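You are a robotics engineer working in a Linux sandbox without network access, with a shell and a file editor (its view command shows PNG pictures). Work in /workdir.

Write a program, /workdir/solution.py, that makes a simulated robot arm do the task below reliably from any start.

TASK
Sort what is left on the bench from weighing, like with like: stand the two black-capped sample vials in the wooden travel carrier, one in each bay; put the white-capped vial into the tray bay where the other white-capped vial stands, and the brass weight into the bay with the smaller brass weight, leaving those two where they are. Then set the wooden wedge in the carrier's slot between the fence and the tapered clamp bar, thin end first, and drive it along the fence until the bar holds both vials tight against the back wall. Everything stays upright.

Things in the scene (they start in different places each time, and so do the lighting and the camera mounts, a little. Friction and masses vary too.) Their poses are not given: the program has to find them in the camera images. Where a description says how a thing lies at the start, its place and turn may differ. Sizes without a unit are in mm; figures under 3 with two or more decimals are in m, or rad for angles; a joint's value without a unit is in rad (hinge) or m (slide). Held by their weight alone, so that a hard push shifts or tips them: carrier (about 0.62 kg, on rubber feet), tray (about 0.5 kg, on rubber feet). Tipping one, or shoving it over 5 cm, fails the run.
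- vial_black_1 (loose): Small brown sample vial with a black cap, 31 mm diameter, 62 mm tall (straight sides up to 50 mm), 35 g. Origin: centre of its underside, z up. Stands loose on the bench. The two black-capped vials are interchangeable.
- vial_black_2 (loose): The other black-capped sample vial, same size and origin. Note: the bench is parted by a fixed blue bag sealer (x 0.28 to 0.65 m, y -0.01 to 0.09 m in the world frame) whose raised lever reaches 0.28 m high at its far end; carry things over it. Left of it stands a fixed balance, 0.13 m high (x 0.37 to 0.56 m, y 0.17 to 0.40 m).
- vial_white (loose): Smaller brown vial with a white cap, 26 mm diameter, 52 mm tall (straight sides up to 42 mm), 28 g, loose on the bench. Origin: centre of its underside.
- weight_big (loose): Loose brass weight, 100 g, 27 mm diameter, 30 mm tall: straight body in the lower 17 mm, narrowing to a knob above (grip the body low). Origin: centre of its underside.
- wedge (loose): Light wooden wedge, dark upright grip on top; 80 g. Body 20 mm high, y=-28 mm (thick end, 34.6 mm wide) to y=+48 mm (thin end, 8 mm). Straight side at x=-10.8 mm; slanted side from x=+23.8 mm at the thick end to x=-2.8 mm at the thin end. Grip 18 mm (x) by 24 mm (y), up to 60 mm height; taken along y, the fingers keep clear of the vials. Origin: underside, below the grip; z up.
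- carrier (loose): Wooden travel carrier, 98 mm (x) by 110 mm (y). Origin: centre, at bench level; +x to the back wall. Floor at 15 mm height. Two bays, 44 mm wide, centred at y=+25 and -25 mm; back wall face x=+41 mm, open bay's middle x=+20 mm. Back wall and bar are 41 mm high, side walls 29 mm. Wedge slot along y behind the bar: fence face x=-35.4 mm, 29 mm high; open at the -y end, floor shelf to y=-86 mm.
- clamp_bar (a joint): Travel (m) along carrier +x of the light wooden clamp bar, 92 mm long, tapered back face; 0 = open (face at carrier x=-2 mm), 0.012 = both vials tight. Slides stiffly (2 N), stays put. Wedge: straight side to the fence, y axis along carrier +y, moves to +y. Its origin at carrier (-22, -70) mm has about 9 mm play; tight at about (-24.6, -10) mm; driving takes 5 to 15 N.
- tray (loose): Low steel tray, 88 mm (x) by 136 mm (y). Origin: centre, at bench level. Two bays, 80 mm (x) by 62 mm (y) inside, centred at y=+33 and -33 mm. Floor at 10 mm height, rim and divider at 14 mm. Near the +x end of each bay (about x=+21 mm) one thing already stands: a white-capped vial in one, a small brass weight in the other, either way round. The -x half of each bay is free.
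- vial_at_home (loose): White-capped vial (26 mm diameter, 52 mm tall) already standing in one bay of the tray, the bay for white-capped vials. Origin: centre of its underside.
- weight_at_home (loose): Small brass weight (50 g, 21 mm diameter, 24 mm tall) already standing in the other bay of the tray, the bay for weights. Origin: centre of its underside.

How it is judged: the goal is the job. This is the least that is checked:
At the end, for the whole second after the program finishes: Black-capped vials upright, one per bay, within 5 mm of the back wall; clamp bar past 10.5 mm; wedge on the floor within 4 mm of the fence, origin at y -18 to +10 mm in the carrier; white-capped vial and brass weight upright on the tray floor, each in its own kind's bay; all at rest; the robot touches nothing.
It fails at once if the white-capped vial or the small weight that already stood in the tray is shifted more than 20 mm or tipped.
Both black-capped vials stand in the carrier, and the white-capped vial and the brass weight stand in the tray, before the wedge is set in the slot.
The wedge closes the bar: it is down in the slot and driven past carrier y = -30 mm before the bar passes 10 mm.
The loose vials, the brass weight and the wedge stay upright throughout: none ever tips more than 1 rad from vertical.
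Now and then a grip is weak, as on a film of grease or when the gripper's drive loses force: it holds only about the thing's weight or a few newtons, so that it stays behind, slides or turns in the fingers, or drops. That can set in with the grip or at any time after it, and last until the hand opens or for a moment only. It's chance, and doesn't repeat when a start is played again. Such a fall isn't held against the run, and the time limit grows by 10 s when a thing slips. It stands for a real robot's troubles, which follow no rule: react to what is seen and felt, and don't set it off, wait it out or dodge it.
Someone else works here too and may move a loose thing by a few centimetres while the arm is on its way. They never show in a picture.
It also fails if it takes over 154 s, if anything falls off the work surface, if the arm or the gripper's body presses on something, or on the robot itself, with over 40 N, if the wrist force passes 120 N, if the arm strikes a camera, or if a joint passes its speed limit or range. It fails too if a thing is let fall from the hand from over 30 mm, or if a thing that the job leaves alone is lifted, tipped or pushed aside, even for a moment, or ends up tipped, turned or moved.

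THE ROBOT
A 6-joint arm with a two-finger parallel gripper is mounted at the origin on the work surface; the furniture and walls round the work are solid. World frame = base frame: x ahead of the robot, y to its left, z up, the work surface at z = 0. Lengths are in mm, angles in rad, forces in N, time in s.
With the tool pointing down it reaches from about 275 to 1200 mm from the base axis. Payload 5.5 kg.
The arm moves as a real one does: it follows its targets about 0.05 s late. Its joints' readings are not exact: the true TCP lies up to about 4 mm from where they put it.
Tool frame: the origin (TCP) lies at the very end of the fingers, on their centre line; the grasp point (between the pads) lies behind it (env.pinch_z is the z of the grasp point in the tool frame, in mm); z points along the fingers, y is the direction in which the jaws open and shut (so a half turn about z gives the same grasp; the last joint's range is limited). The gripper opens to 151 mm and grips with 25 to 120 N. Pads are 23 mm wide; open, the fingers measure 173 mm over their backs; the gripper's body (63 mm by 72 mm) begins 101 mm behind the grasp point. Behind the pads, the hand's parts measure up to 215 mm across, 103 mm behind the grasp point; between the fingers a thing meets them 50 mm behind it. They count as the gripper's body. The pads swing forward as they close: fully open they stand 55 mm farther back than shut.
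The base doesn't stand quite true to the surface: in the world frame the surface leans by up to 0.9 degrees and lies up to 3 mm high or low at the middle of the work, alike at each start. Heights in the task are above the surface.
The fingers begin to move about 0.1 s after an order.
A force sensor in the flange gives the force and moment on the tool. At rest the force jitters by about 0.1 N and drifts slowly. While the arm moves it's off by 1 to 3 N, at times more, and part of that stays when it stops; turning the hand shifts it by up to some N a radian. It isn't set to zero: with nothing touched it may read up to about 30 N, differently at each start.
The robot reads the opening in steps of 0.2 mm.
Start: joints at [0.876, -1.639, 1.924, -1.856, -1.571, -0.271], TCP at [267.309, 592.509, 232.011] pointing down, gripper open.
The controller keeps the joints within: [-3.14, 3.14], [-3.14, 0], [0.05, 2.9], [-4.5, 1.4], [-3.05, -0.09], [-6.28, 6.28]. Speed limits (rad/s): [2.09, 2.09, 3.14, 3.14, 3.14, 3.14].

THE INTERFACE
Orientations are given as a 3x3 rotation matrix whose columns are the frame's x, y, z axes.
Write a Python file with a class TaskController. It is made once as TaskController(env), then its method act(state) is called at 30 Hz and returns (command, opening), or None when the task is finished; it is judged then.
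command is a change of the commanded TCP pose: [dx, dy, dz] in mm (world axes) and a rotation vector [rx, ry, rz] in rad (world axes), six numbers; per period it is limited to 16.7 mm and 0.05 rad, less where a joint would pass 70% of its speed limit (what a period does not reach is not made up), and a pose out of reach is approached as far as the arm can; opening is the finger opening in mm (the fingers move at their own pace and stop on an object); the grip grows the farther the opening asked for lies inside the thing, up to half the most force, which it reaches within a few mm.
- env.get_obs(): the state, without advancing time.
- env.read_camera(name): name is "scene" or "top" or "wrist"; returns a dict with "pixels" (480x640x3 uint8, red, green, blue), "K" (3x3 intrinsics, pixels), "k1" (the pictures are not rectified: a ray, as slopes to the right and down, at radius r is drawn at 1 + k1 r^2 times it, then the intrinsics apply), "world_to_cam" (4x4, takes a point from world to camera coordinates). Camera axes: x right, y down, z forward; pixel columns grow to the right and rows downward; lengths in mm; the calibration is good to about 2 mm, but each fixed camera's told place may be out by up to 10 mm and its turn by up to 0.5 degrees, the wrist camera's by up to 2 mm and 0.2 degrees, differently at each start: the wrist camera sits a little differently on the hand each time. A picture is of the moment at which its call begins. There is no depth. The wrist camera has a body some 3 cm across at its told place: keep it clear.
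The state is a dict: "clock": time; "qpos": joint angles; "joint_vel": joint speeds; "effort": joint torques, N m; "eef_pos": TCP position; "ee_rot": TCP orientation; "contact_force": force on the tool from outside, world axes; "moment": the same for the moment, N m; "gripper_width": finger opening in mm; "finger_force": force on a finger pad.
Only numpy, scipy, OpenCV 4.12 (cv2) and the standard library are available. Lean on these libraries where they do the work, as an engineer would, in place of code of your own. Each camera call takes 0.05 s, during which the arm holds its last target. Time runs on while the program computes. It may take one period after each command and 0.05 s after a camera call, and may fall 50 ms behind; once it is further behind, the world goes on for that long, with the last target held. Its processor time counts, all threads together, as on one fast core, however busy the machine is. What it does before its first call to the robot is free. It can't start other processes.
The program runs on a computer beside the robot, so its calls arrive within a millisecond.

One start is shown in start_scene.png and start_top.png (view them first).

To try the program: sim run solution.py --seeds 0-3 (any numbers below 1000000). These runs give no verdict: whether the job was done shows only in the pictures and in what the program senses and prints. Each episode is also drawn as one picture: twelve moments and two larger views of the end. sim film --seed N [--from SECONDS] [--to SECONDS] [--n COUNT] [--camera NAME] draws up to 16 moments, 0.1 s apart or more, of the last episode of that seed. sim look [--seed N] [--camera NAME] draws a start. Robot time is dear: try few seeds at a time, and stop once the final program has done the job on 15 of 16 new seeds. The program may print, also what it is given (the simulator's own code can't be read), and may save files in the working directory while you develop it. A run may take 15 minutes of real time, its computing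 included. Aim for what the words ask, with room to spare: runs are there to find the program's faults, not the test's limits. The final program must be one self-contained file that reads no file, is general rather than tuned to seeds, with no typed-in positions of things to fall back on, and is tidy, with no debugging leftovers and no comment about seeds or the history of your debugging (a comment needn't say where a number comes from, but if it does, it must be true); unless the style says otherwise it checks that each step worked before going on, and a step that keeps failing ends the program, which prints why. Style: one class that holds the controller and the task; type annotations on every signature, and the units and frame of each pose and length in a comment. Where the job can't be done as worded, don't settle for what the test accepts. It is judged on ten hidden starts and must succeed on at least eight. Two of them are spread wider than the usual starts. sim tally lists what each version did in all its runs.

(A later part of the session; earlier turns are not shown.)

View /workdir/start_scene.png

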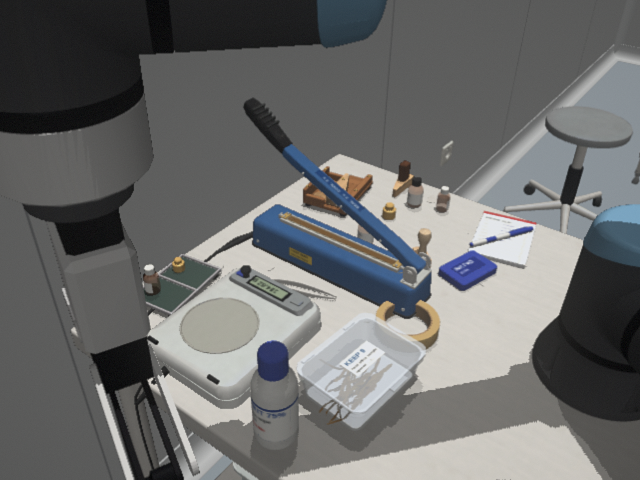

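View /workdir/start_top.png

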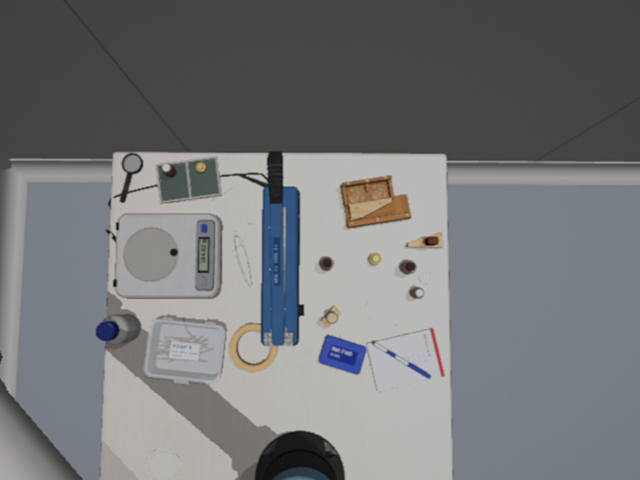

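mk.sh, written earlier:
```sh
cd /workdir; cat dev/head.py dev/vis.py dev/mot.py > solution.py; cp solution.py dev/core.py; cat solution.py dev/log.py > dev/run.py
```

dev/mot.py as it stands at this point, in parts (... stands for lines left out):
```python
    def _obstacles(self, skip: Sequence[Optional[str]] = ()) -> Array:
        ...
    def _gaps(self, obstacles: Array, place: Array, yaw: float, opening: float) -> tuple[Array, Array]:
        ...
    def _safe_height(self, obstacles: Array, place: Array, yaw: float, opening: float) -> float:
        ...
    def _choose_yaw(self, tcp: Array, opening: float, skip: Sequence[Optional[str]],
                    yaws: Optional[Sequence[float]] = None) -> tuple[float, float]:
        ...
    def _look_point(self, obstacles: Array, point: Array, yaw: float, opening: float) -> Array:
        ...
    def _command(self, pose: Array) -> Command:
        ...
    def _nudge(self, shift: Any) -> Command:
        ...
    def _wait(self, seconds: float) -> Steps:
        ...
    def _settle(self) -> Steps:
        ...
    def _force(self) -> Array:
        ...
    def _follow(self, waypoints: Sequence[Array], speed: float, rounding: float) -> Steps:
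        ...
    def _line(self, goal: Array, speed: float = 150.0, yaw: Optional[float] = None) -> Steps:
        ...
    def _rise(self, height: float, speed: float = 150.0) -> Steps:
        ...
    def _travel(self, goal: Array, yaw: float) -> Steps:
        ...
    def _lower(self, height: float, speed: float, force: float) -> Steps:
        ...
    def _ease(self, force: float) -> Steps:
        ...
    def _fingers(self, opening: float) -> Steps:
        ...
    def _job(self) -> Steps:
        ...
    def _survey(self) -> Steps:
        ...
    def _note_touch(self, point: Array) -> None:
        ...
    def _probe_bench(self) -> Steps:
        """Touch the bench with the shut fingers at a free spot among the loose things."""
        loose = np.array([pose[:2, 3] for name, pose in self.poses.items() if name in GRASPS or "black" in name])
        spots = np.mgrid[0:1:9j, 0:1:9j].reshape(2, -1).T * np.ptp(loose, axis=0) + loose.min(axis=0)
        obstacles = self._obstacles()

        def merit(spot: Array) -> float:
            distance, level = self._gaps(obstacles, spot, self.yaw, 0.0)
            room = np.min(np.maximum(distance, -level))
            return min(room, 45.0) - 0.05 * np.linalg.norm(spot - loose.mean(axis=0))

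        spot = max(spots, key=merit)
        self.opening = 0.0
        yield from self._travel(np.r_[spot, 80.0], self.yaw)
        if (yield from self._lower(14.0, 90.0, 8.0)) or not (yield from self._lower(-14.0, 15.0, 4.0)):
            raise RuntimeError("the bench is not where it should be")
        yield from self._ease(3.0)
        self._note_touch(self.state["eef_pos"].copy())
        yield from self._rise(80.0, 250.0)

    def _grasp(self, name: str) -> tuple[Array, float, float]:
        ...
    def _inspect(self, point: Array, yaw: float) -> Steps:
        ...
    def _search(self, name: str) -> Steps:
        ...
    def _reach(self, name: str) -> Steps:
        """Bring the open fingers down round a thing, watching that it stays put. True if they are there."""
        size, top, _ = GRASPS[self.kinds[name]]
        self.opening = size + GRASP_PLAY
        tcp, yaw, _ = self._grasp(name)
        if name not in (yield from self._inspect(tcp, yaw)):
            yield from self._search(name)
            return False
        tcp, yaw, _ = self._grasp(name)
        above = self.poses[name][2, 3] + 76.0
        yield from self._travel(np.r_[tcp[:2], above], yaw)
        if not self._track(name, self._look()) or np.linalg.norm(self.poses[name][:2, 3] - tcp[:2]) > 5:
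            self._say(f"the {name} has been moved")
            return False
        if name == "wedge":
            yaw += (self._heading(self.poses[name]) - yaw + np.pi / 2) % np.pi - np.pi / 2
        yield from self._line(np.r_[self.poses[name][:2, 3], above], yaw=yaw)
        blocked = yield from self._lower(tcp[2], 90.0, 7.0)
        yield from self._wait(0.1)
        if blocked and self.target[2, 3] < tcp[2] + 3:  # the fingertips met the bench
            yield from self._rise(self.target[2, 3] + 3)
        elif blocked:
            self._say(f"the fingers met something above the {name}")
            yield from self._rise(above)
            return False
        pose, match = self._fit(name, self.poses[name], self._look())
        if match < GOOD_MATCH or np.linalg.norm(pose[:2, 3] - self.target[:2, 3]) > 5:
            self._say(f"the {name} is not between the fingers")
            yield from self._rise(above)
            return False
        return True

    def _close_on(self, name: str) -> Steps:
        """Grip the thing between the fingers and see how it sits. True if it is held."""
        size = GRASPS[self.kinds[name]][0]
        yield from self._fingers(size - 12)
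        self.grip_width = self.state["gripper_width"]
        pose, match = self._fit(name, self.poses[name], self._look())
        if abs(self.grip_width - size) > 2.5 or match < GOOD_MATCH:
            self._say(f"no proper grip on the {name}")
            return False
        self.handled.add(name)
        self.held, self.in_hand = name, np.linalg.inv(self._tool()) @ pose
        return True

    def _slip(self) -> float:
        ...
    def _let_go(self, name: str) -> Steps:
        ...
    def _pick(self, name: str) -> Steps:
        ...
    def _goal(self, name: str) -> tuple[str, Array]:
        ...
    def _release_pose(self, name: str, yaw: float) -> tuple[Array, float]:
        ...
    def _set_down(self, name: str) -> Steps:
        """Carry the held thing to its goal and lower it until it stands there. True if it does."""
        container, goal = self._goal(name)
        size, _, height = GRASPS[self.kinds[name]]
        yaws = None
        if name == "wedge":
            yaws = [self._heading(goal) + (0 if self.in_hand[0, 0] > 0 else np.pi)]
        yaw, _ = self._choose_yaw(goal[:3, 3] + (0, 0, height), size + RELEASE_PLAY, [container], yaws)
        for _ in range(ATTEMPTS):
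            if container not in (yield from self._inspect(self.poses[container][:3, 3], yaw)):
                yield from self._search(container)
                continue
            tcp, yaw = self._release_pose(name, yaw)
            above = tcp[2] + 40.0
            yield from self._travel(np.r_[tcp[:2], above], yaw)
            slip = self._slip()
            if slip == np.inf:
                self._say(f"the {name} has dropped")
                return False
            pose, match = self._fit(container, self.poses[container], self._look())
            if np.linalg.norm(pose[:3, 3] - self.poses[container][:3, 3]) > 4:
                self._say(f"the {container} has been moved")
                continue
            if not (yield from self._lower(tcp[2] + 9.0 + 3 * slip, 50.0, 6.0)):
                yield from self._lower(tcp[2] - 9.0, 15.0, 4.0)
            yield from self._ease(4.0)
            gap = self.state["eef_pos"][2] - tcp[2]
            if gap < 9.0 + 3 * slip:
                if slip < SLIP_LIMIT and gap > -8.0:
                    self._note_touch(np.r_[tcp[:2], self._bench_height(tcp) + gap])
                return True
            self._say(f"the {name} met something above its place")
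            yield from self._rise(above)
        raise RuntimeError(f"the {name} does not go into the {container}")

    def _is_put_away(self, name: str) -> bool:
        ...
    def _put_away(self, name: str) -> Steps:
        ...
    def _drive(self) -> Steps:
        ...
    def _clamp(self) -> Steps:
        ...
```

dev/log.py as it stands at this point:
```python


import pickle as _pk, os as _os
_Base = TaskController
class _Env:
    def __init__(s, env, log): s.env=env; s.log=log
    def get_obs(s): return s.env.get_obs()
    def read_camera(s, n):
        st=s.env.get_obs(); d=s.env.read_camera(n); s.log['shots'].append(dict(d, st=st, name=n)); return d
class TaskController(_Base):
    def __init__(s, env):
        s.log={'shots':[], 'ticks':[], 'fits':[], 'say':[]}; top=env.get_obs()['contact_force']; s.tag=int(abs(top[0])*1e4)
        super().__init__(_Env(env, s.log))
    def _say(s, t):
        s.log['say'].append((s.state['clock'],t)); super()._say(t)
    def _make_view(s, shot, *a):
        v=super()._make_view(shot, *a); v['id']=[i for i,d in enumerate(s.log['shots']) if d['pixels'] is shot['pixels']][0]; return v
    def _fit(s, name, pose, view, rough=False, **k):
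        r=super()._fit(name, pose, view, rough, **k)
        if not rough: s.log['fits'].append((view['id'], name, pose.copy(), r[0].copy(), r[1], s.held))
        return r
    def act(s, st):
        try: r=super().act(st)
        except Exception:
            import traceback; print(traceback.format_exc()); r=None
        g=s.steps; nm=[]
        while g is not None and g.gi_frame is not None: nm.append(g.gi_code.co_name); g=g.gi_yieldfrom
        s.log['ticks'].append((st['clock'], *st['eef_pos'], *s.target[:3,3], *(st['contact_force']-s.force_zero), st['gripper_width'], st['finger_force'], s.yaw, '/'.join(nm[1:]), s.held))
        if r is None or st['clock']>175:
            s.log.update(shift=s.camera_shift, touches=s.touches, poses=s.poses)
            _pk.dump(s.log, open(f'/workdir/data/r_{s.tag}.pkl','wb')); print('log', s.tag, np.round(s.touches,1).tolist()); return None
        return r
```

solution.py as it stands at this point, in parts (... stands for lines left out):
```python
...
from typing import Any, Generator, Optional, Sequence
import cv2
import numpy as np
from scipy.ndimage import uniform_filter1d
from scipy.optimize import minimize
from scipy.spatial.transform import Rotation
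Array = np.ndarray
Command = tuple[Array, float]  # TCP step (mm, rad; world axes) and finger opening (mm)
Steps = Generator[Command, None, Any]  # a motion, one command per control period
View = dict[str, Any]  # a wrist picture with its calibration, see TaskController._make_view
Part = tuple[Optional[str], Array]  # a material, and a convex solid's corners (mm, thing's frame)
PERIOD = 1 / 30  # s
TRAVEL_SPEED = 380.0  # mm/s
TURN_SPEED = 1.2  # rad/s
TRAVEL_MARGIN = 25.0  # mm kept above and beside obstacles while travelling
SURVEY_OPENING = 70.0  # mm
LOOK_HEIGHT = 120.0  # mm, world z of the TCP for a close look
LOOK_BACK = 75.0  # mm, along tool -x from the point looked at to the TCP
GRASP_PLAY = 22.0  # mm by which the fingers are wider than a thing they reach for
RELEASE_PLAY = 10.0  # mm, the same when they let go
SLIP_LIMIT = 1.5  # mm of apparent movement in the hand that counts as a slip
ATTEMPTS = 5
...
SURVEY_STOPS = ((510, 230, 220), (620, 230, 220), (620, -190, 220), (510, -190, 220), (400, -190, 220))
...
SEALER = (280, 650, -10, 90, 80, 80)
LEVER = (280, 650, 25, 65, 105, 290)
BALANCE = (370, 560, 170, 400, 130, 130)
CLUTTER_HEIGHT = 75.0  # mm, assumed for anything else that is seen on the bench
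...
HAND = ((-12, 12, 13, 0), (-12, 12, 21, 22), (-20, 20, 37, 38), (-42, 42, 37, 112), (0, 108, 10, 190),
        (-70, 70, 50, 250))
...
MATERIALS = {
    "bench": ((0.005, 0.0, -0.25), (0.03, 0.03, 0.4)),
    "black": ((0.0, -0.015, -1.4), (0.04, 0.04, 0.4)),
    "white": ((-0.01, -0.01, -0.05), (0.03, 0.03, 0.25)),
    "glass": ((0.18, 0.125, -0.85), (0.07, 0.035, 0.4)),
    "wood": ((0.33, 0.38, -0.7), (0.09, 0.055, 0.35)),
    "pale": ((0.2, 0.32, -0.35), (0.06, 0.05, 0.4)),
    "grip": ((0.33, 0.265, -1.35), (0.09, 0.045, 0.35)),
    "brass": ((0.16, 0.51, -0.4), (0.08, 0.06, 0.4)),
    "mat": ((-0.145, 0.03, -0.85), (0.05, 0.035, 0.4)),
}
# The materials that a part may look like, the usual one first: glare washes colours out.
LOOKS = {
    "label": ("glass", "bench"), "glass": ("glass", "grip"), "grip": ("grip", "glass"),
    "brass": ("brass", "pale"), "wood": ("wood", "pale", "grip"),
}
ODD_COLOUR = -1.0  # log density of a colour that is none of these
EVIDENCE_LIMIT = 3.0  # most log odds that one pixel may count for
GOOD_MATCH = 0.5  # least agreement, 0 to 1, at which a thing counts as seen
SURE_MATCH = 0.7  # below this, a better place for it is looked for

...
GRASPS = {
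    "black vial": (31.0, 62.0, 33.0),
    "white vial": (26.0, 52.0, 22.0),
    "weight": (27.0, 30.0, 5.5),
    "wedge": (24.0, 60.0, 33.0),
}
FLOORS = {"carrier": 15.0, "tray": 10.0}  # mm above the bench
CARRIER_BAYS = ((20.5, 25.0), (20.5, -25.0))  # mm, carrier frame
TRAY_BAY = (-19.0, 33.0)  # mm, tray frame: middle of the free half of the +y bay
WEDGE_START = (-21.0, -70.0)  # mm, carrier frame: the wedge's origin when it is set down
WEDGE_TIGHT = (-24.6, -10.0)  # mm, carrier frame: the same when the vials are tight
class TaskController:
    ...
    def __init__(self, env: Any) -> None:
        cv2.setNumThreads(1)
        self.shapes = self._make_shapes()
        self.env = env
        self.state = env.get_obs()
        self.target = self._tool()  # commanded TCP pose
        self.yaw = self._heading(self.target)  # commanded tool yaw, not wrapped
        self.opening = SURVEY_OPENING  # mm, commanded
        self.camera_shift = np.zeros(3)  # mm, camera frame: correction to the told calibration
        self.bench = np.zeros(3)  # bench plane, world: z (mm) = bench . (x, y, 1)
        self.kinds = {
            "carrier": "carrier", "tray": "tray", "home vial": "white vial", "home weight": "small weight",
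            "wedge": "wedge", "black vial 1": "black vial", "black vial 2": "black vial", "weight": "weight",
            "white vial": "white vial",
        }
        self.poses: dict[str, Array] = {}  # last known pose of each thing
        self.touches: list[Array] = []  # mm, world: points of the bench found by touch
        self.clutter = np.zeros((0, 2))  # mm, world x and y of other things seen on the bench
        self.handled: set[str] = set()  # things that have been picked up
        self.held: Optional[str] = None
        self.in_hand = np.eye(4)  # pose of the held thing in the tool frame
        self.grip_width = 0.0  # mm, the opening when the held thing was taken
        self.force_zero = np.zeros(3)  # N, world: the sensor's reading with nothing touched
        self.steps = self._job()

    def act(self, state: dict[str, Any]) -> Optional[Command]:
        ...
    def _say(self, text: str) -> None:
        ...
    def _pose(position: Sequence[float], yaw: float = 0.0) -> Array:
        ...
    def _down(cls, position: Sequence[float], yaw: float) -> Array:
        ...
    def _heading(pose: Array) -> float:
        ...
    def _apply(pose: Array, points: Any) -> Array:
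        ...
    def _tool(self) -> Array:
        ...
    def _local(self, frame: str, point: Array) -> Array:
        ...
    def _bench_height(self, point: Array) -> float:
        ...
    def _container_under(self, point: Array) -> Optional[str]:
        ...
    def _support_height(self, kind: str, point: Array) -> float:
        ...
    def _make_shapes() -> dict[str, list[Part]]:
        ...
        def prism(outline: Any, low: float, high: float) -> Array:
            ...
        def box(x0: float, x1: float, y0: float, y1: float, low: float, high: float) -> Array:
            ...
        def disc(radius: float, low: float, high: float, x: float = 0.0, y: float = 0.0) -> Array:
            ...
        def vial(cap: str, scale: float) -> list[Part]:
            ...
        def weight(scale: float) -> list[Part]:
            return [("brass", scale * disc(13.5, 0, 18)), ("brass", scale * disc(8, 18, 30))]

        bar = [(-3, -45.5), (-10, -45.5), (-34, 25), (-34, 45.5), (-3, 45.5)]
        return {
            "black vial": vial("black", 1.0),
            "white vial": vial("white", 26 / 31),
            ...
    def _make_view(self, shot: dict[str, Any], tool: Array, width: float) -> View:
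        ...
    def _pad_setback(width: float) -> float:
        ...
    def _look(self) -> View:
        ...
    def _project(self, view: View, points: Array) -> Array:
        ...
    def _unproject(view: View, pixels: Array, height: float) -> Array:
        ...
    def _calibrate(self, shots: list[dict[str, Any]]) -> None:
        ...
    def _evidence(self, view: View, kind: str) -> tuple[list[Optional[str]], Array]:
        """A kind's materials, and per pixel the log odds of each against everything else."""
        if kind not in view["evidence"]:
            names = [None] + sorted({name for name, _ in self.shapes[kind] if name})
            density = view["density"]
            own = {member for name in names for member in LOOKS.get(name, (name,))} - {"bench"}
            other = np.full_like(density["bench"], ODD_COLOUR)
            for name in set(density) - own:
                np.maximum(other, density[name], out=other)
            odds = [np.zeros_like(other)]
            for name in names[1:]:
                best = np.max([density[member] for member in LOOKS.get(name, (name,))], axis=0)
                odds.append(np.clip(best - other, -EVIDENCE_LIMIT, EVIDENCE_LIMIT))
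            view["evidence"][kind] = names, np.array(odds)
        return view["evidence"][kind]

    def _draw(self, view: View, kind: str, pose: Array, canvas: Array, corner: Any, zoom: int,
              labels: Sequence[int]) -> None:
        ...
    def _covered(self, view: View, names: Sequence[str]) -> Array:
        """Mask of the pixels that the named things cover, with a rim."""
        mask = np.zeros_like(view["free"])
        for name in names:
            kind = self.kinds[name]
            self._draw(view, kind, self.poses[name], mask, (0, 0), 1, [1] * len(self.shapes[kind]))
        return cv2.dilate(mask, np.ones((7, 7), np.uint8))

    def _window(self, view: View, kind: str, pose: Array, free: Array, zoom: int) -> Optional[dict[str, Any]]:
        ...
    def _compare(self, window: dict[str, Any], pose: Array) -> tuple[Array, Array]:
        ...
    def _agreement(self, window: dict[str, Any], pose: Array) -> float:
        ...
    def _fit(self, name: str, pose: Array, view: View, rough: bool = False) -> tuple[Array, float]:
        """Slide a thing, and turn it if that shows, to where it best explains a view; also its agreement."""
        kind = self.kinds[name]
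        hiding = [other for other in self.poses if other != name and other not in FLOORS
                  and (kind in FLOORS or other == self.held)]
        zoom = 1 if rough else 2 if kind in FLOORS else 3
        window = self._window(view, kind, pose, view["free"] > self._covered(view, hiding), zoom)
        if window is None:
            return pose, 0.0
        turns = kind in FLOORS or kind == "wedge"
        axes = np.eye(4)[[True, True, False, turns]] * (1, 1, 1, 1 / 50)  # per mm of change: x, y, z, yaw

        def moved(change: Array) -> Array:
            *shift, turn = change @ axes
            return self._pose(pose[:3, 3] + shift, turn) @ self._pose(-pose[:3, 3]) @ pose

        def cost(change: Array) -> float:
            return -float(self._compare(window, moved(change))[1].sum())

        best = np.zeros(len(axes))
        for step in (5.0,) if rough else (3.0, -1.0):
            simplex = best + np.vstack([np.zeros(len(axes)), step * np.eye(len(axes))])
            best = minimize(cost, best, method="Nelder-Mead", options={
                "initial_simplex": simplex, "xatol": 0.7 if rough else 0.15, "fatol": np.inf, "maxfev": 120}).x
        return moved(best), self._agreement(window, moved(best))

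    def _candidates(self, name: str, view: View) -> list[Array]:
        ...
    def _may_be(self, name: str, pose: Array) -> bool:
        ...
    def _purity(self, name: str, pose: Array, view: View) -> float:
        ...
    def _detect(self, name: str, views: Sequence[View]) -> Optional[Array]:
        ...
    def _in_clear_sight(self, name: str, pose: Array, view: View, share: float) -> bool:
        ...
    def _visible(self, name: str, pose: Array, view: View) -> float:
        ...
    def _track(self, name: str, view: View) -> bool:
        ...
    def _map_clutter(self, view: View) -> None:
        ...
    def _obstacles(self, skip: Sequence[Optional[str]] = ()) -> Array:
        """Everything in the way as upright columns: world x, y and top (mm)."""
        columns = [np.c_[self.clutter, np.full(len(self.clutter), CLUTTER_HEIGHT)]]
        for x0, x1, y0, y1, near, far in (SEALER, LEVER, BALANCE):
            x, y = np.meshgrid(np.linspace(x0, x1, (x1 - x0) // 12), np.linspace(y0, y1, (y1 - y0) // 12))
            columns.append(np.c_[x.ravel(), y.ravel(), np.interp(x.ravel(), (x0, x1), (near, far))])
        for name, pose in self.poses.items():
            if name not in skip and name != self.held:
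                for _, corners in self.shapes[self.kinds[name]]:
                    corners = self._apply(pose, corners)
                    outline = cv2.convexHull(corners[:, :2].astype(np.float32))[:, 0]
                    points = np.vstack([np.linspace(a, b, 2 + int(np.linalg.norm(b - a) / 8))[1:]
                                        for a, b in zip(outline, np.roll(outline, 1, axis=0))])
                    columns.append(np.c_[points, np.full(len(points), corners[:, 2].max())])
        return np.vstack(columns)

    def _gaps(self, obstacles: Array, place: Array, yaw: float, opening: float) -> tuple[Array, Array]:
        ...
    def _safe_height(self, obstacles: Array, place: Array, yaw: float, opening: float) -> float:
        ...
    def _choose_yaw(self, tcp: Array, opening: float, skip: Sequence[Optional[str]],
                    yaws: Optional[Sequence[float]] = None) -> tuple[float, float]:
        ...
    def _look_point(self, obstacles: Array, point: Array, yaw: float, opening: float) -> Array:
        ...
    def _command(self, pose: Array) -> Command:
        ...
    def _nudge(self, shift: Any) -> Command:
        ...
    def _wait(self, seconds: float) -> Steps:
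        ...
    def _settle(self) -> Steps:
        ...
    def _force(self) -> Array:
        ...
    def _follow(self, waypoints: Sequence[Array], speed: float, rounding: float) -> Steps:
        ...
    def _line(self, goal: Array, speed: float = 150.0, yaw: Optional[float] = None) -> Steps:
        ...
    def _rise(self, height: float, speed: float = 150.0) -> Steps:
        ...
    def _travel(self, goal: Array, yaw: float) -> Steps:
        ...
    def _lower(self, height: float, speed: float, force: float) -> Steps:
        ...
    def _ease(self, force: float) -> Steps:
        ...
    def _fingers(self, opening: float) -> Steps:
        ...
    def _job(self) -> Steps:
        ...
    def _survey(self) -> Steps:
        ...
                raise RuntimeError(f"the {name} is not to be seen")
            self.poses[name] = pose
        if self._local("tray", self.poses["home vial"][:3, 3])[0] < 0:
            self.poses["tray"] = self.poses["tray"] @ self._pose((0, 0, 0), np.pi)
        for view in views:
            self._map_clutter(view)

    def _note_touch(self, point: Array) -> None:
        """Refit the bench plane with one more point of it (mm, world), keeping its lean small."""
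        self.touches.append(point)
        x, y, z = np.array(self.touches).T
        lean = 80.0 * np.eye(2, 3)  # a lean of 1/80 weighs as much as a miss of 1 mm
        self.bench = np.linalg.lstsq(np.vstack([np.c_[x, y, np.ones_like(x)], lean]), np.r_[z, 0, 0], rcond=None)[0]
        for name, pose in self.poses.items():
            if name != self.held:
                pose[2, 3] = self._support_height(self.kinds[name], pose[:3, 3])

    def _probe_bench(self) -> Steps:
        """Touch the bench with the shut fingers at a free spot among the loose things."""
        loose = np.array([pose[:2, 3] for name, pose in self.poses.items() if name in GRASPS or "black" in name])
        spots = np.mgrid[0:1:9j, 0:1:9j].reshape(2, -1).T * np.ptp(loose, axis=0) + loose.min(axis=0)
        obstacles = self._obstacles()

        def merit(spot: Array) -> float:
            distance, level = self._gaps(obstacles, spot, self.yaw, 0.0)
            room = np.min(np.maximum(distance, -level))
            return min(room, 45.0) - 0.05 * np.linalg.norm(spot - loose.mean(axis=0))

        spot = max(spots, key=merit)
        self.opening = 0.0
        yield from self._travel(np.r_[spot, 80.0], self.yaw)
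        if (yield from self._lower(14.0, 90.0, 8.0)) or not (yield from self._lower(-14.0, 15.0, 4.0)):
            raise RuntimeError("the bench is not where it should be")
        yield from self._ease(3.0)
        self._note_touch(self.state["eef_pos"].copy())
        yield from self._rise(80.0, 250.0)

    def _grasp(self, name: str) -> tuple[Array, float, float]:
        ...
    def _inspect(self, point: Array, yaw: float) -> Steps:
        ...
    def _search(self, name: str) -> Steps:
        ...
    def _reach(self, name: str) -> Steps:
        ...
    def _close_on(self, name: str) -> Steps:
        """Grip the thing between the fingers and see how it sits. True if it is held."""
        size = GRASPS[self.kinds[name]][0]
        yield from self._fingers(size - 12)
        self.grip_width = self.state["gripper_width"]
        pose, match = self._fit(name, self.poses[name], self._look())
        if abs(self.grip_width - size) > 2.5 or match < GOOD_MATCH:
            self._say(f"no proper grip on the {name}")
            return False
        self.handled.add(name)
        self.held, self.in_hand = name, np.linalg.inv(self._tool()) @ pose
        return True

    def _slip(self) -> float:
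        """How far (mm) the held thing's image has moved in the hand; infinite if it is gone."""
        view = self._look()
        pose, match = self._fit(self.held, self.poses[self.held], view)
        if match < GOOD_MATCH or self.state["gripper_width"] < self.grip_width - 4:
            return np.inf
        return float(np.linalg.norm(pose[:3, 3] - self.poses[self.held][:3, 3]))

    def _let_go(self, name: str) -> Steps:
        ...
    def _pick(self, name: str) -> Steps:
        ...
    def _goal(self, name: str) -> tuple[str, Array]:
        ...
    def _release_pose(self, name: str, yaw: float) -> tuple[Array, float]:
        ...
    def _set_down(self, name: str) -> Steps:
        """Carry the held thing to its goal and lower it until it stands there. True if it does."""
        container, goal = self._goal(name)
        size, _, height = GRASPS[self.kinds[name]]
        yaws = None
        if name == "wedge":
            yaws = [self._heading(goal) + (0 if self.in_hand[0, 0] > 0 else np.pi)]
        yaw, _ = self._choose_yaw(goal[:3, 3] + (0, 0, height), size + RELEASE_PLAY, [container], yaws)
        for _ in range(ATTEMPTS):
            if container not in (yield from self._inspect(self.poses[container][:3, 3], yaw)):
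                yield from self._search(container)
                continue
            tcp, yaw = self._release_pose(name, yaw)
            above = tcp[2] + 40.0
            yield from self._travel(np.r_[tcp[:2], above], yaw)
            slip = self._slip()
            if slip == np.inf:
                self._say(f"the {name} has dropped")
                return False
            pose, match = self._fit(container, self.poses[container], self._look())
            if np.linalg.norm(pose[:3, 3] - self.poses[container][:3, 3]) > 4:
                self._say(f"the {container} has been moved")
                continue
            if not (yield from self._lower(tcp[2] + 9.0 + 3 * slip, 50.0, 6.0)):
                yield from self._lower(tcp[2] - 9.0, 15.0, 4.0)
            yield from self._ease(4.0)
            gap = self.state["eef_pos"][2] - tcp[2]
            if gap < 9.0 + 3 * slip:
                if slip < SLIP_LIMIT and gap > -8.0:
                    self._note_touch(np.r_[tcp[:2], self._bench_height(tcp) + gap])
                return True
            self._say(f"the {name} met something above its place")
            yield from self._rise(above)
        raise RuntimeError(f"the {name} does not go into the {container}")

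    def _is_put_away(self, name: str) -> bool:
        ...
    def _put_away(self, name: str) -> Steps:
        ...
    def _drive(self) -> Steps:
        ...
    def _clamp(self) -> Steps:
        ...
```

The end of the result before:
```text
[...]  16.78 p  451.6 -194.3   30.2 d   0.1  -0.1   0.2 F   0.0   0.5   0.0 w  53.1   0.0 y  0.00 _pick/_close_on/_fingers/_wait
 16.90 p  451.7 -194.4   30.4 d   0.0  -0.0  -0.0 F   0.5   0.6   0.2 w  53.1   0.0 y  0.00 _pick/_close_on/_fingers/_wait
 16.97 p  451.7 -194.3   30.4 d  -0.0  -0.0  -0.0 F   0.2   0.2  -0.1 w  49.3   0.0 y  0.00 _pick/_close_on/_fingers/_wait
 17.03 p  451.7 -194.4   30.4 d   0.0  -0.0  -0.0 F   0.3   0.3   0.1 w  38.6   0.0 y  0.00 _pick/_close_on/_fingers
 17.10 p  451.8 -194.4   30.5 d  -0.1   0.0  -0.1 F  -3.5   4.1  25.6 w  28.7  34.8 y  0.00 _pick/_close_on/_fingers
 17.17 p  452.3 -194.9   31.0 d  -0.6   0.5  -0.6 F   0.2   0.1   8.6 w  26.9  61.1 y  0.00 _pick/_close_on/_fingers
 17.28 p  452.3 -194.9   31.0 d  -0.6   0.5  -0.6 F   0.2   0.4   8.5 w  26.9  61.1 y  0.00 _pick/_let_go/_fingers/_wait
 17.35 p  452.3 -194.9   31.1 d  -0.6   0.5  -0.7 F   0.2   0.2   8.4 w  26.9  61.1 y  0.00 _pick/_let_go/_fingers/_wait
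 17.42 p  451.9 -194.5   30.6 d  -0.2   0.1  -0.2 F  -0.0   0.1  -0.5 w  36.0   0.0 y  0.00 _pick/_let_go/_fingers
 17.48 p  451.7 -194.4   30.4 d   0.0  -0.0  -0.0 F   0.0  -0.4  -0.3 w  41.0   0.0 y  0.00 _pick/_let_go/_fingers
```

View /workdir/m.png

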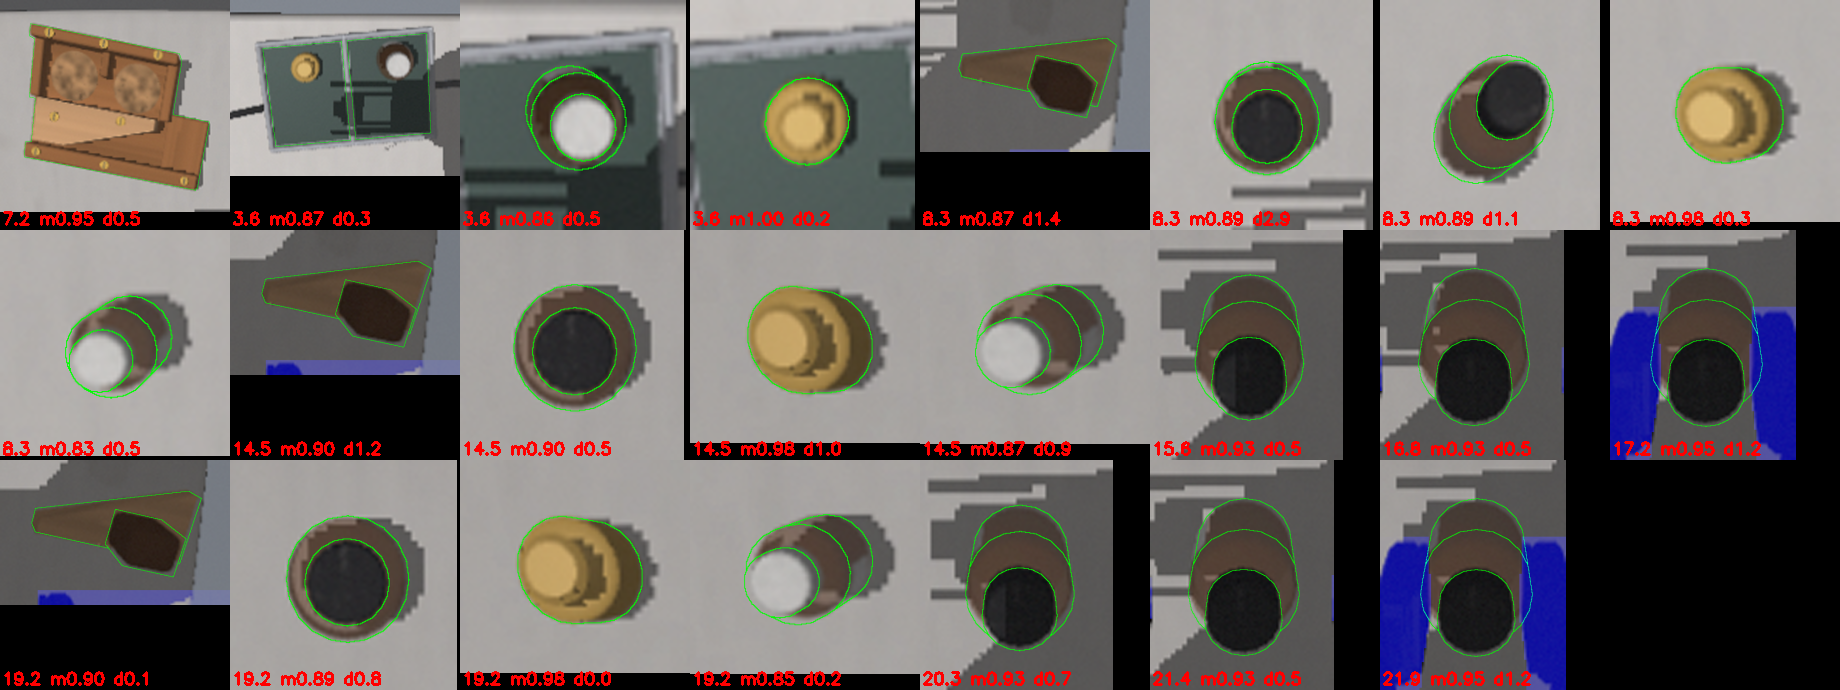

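```bash
cd /workdir; sed -i 's/if abs(self.grip_width - size) > 2.5 or match/if not size - 7 < self.grip_width < size + 2 or match/; s/blocked = yield from self._lower(tcp\[2\], 90.0, 7.0)/blocked = yield from self._lower(tcp[2], 60.0, 7.0)/; s/self._lower(-14.0, 15.0, 4.0)/self._lower(-14.0, 12.0, 4.0)/; s/self._lower(tcp\[2\] - 9.0, 15.0, 4.0)/self._lower(tcp[2] - 9.0, 12.0, 4.0)/' dev/mot.py; sh dev/mk.sh; sim run dev/run.py --seeds 0
```

```text
seed 0: ran (45.39 s, 1.11 s of it while the program computed)
  peaks (forces smoothed over 0.04 s; joint_speed as a share of its limit): {'wrist_N': 30.74, 'joint_speed': 0.44}
  printed:
      24.1 s  the black vial 1 stands in its bay
      36.7 s  looking for the black vial 2
    Stopped at 44.0 s: the black vial 2 is lost
    log 39022 [[474.8, -278.4, -1.0], [644.8, -87.9, 3.4], [634.4, -137.4, 2.4]]
seed 0 drawn, picture: /workdir/pics/film_10_0.png
1 run
```

```bash
cd /workdir; python3 dev/rv.py 39022 f 17 37; cp m.png m2.png;  python3 dev/rv.py 39022 s 19 37
```

View /workdir/m2.png

View /workdir/m.png

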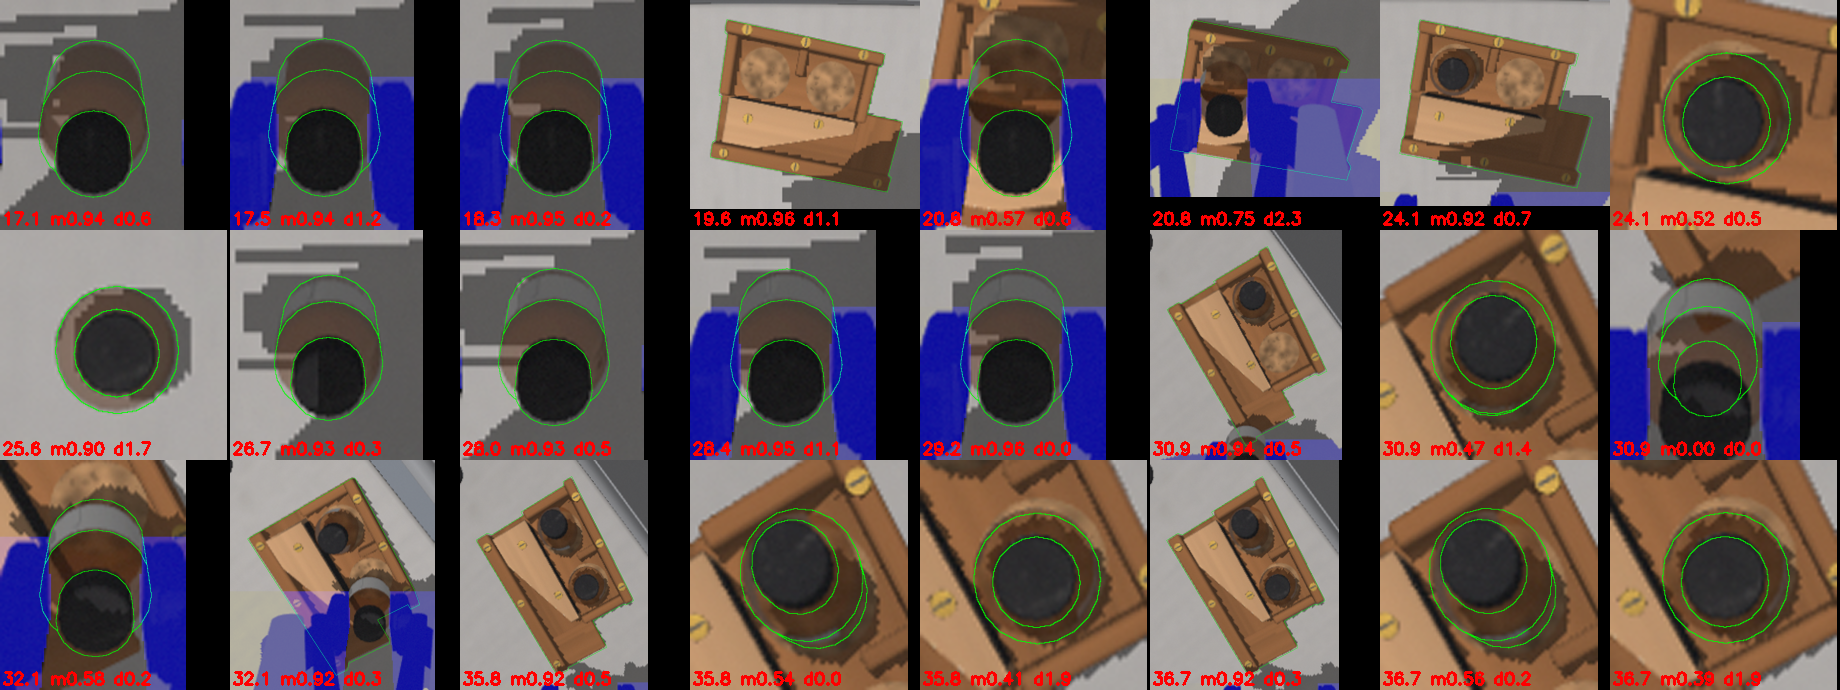

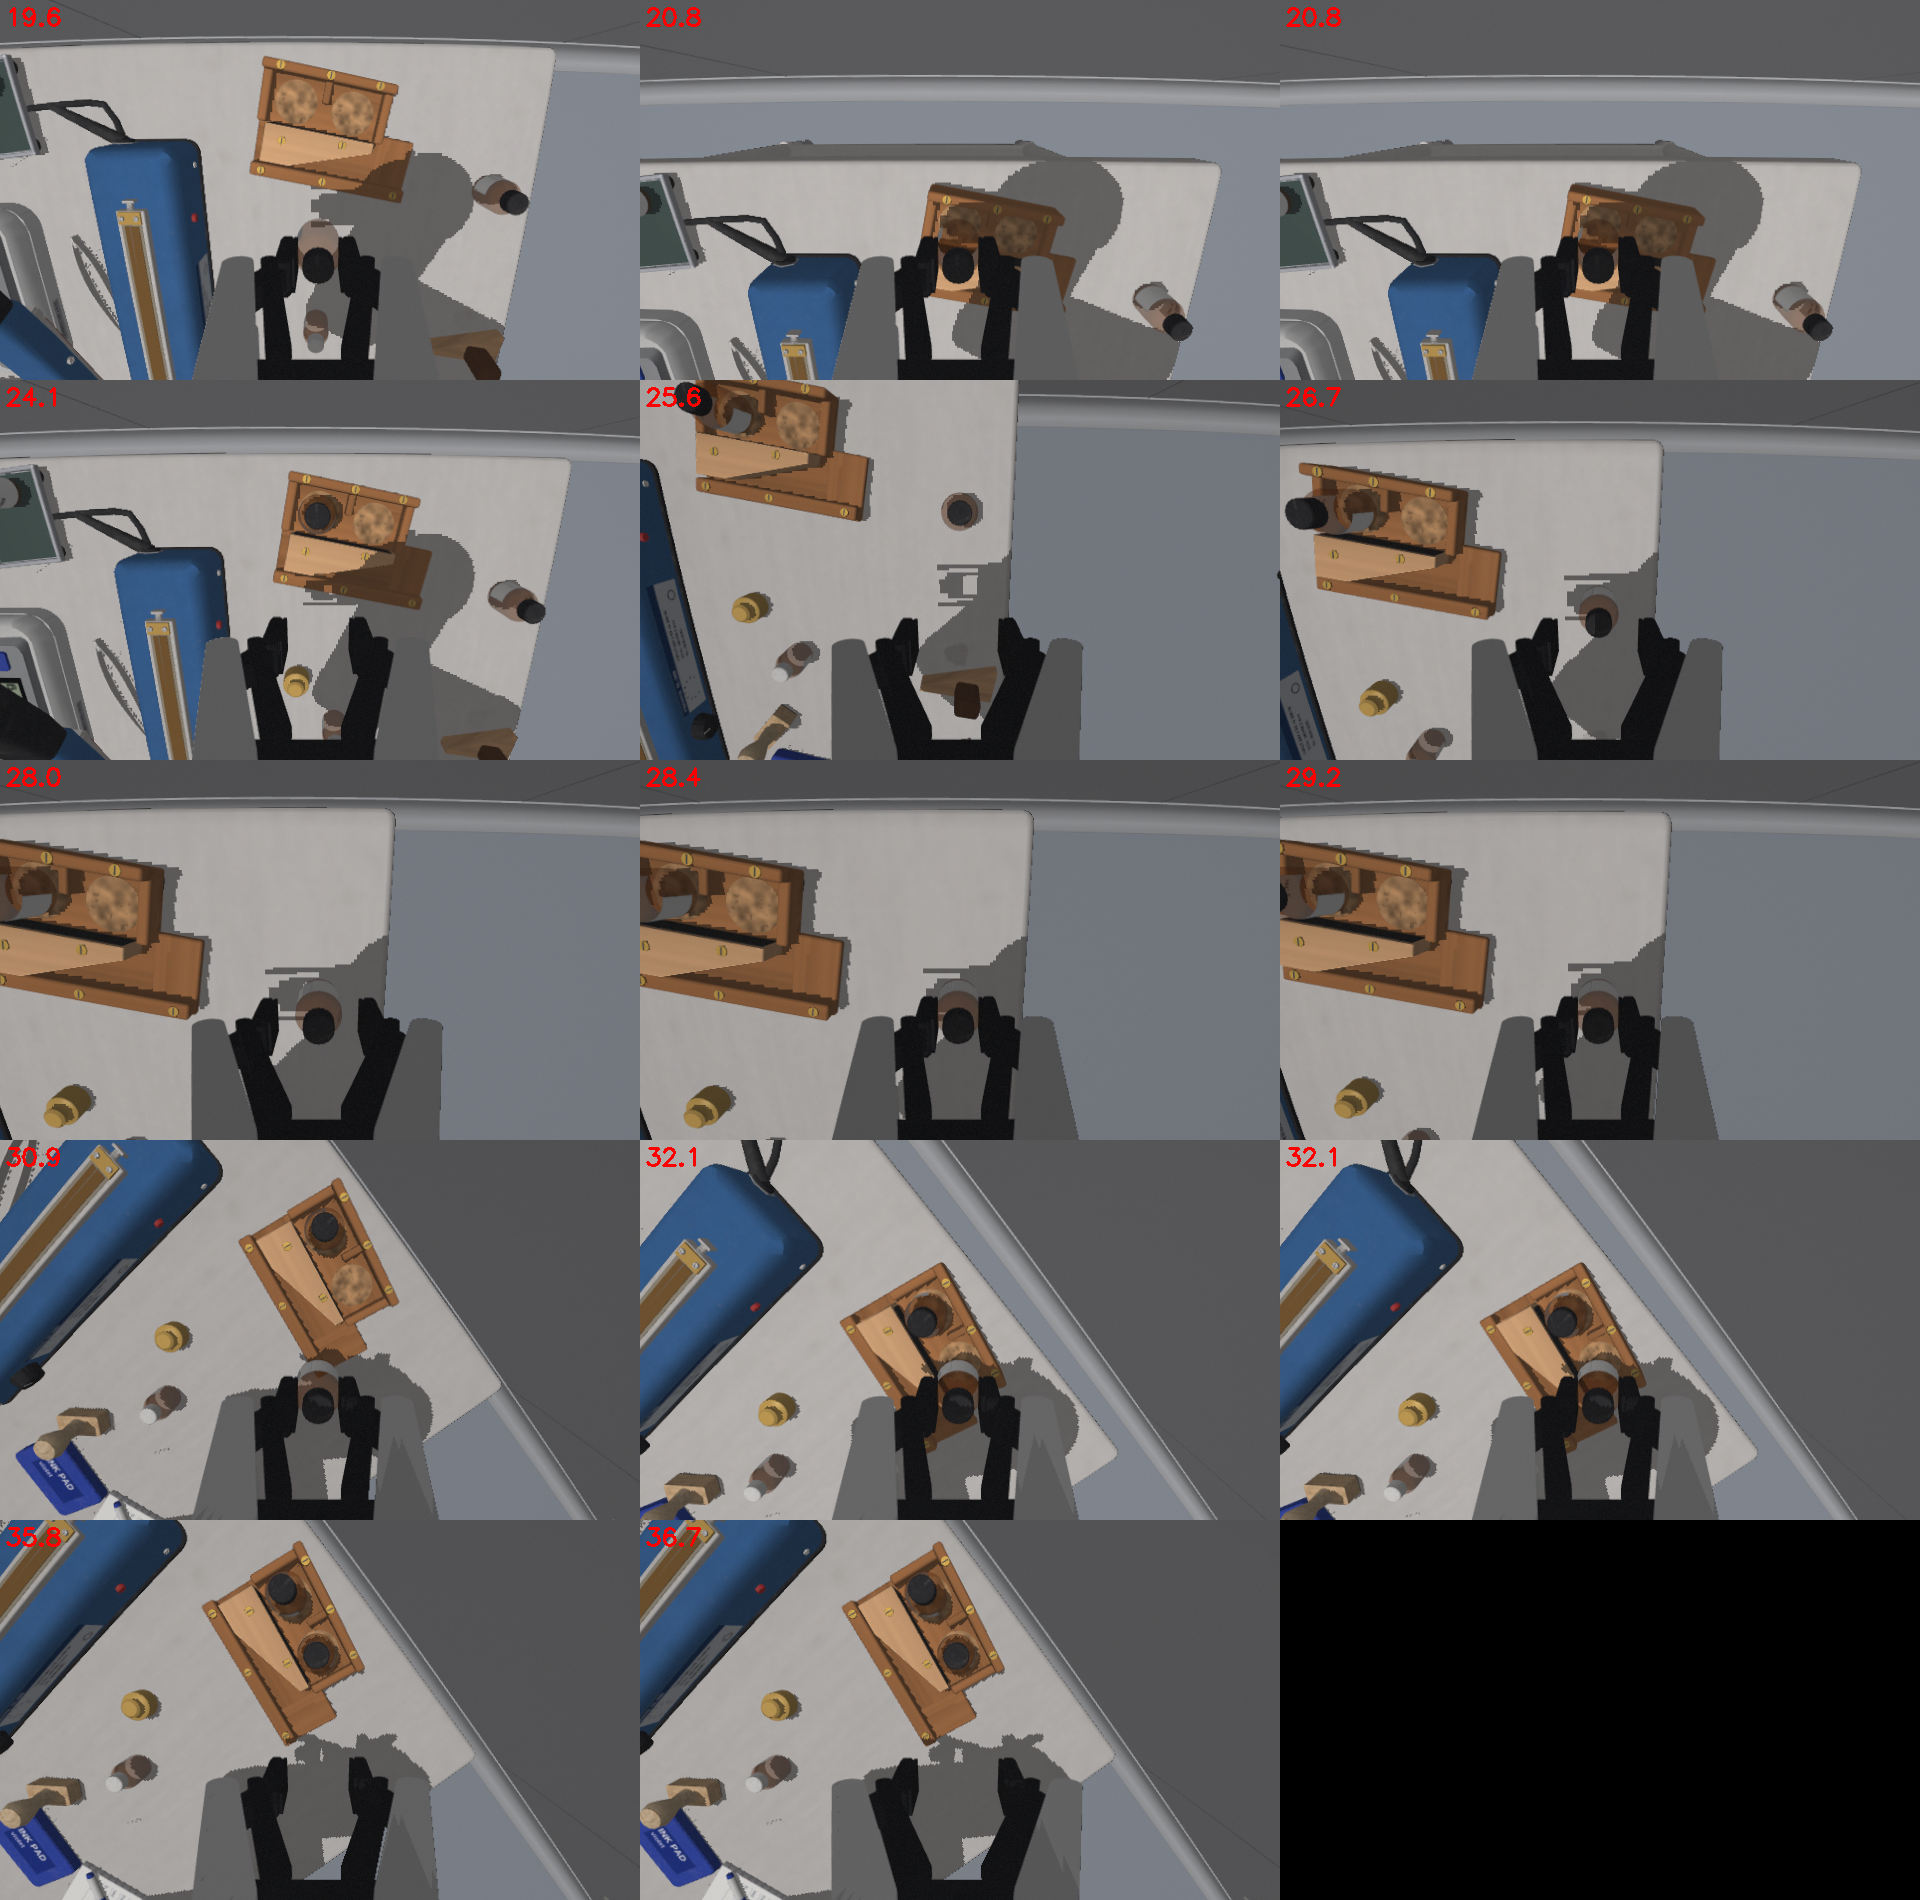

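```bash
cd /workdir; cat > dev/ed.py <<'E'
def sub(f,a,b,n=1):
    p=f'/workdir/dev/{f}.py'; s=open(p).read()
    assert s.count(a)>=1,('missing',a)
    assert n==0 or s.count(a)==n,('count',s.count(a),a)
    open(p,'w').write(s.replace(a,b))
def block(f,a,b,new):
    p=f'/workdir/dev/{f}.py'; s=open(p).read(); i=s.index(a); j=s.index(b,i+1) if b else len(s)
    open(p,'w').write(s[:i]+new+s[j:])
E
cd dev; python3 - <<'E'
from ed import *
sub('head','''"wood": ("wood", "pale", "grip"),''','''"wood": ("wood", "pale", "grip"), "cap": ("black", "bench"),''')
sub('head','''            "white vial": vial("white", 26 / 31),''','''            "black cap": [("cap", disc(10, 51, 62))],
            "white vial": vial("white", 26 / 31),''')
sub('vis','''own = {member for name in names for member in LOOKS.get(name, (name,))} - {"bench"}''','''own = {member for name in names if name != "label" for member in LOOKS.get(name, (name,))}''')
sub('vis','''        kind = self.kinds[name]
        hiding =''','''        kind = self.kinds[name]
        if kind == "black vial" and name != self.held and self._container_under(pose[:3, 3]) == "carrier":
            kind = "black cap"  # the glass does not show against wood
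        hiding =''')
sub('head','''        self.touches: list[Array] = []  # mm, world: points of the bench found by touch''','''        self.touches: list[Array] = []  # what was felt of the bench, as rows (a, b): a . bench = b (mm)''')
sub('head','''        self.grip_width =''','''        self.taken_at = np.zeros(3)  # mm, world: where the held thing stood
        self.grip_width =''')
block('mot','    def _note_touch','        for name, pose in','''    def _note_touch(self, weights: Sequence[float], height: float) -> None:
        """Refit the bench plane, keeping its lean small, knowing that weights . plane = height (mm)."""
        self.touches.append(np.r_[weights, height])
        rows = np.vstack(self.touches + [60.0 * np.eye(2, 4)])  # a lean of 1/60 weighs as much as a miss of 1 mm
        self.bench = np.linalg.lstsq(rows[:, :3], rows[:, 3], rcond=None)[0]
''')
sub('mot','''self._note_touch(self.state["eef_pos"].copy())''','''self._note_touch(np.r_[spot, 1.0], self.state["eef_pos"][2])''')
sub('mot','''self._note_touch(np.r_[tcp[:2], self._bench_height(tcp) + gap])''','''weights = np.r_[tcp[:2] - self.taken_at[:2], 0.0]
                    self._note_touch(weights, weights @ self.bench + gap)''')
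sub('mot','''        self.handled.add(name)
''','''        self.handled.add(name)
        self.taken_at = pose[:3, 3].copy()
''')
sub('mot','''        if match < GOOD_MATCH or self.state["gripper_width"] < self.grip_width - 4:''','''        if match < GOOD_MATCH / 2 or self.state["gripper_width"] < self.grip_width - 4:''')
sub('log',"np.round(s.touches,1).tolist()","np.round(s.touches,1).tolist(), np.round(s.bench*[1e3,1e3,1],1)")
E
sh mk.sh; cd ..; sim run dev/run.py --seeds 0
```

```text
seed 0: ran (77.38 s, 1.38 s of it while the program computed)
  peaks (forces smoothed over 0.04 s; joint_speed as a share of its limit): {'wrist_N': 30.73, 'joint_speed': 0.59}
  printed:
      24.1 s  the black vial 1 stands in its bay
      35.8 s  the black vial 2 stands in its bay
      52.2 s  the weight stands in its bay
      63.5 s  the white vial has dropped
      66.3 s  looking for the white vial
    Stopped at 76.0 s: the white vial is lost
    log 39022 [[474.7, -278.3, 1.0, -1.0], [192.2, 107.1, 0.0, 4.4], [68.2, 136.6, 0.0, 2.3], [144.3, 323.0, 0.0, 5.0]] [16.8  8.  -6.8]
seed 0 drawn, picture: /workdir/pics/film_11_0.png
1 run
```

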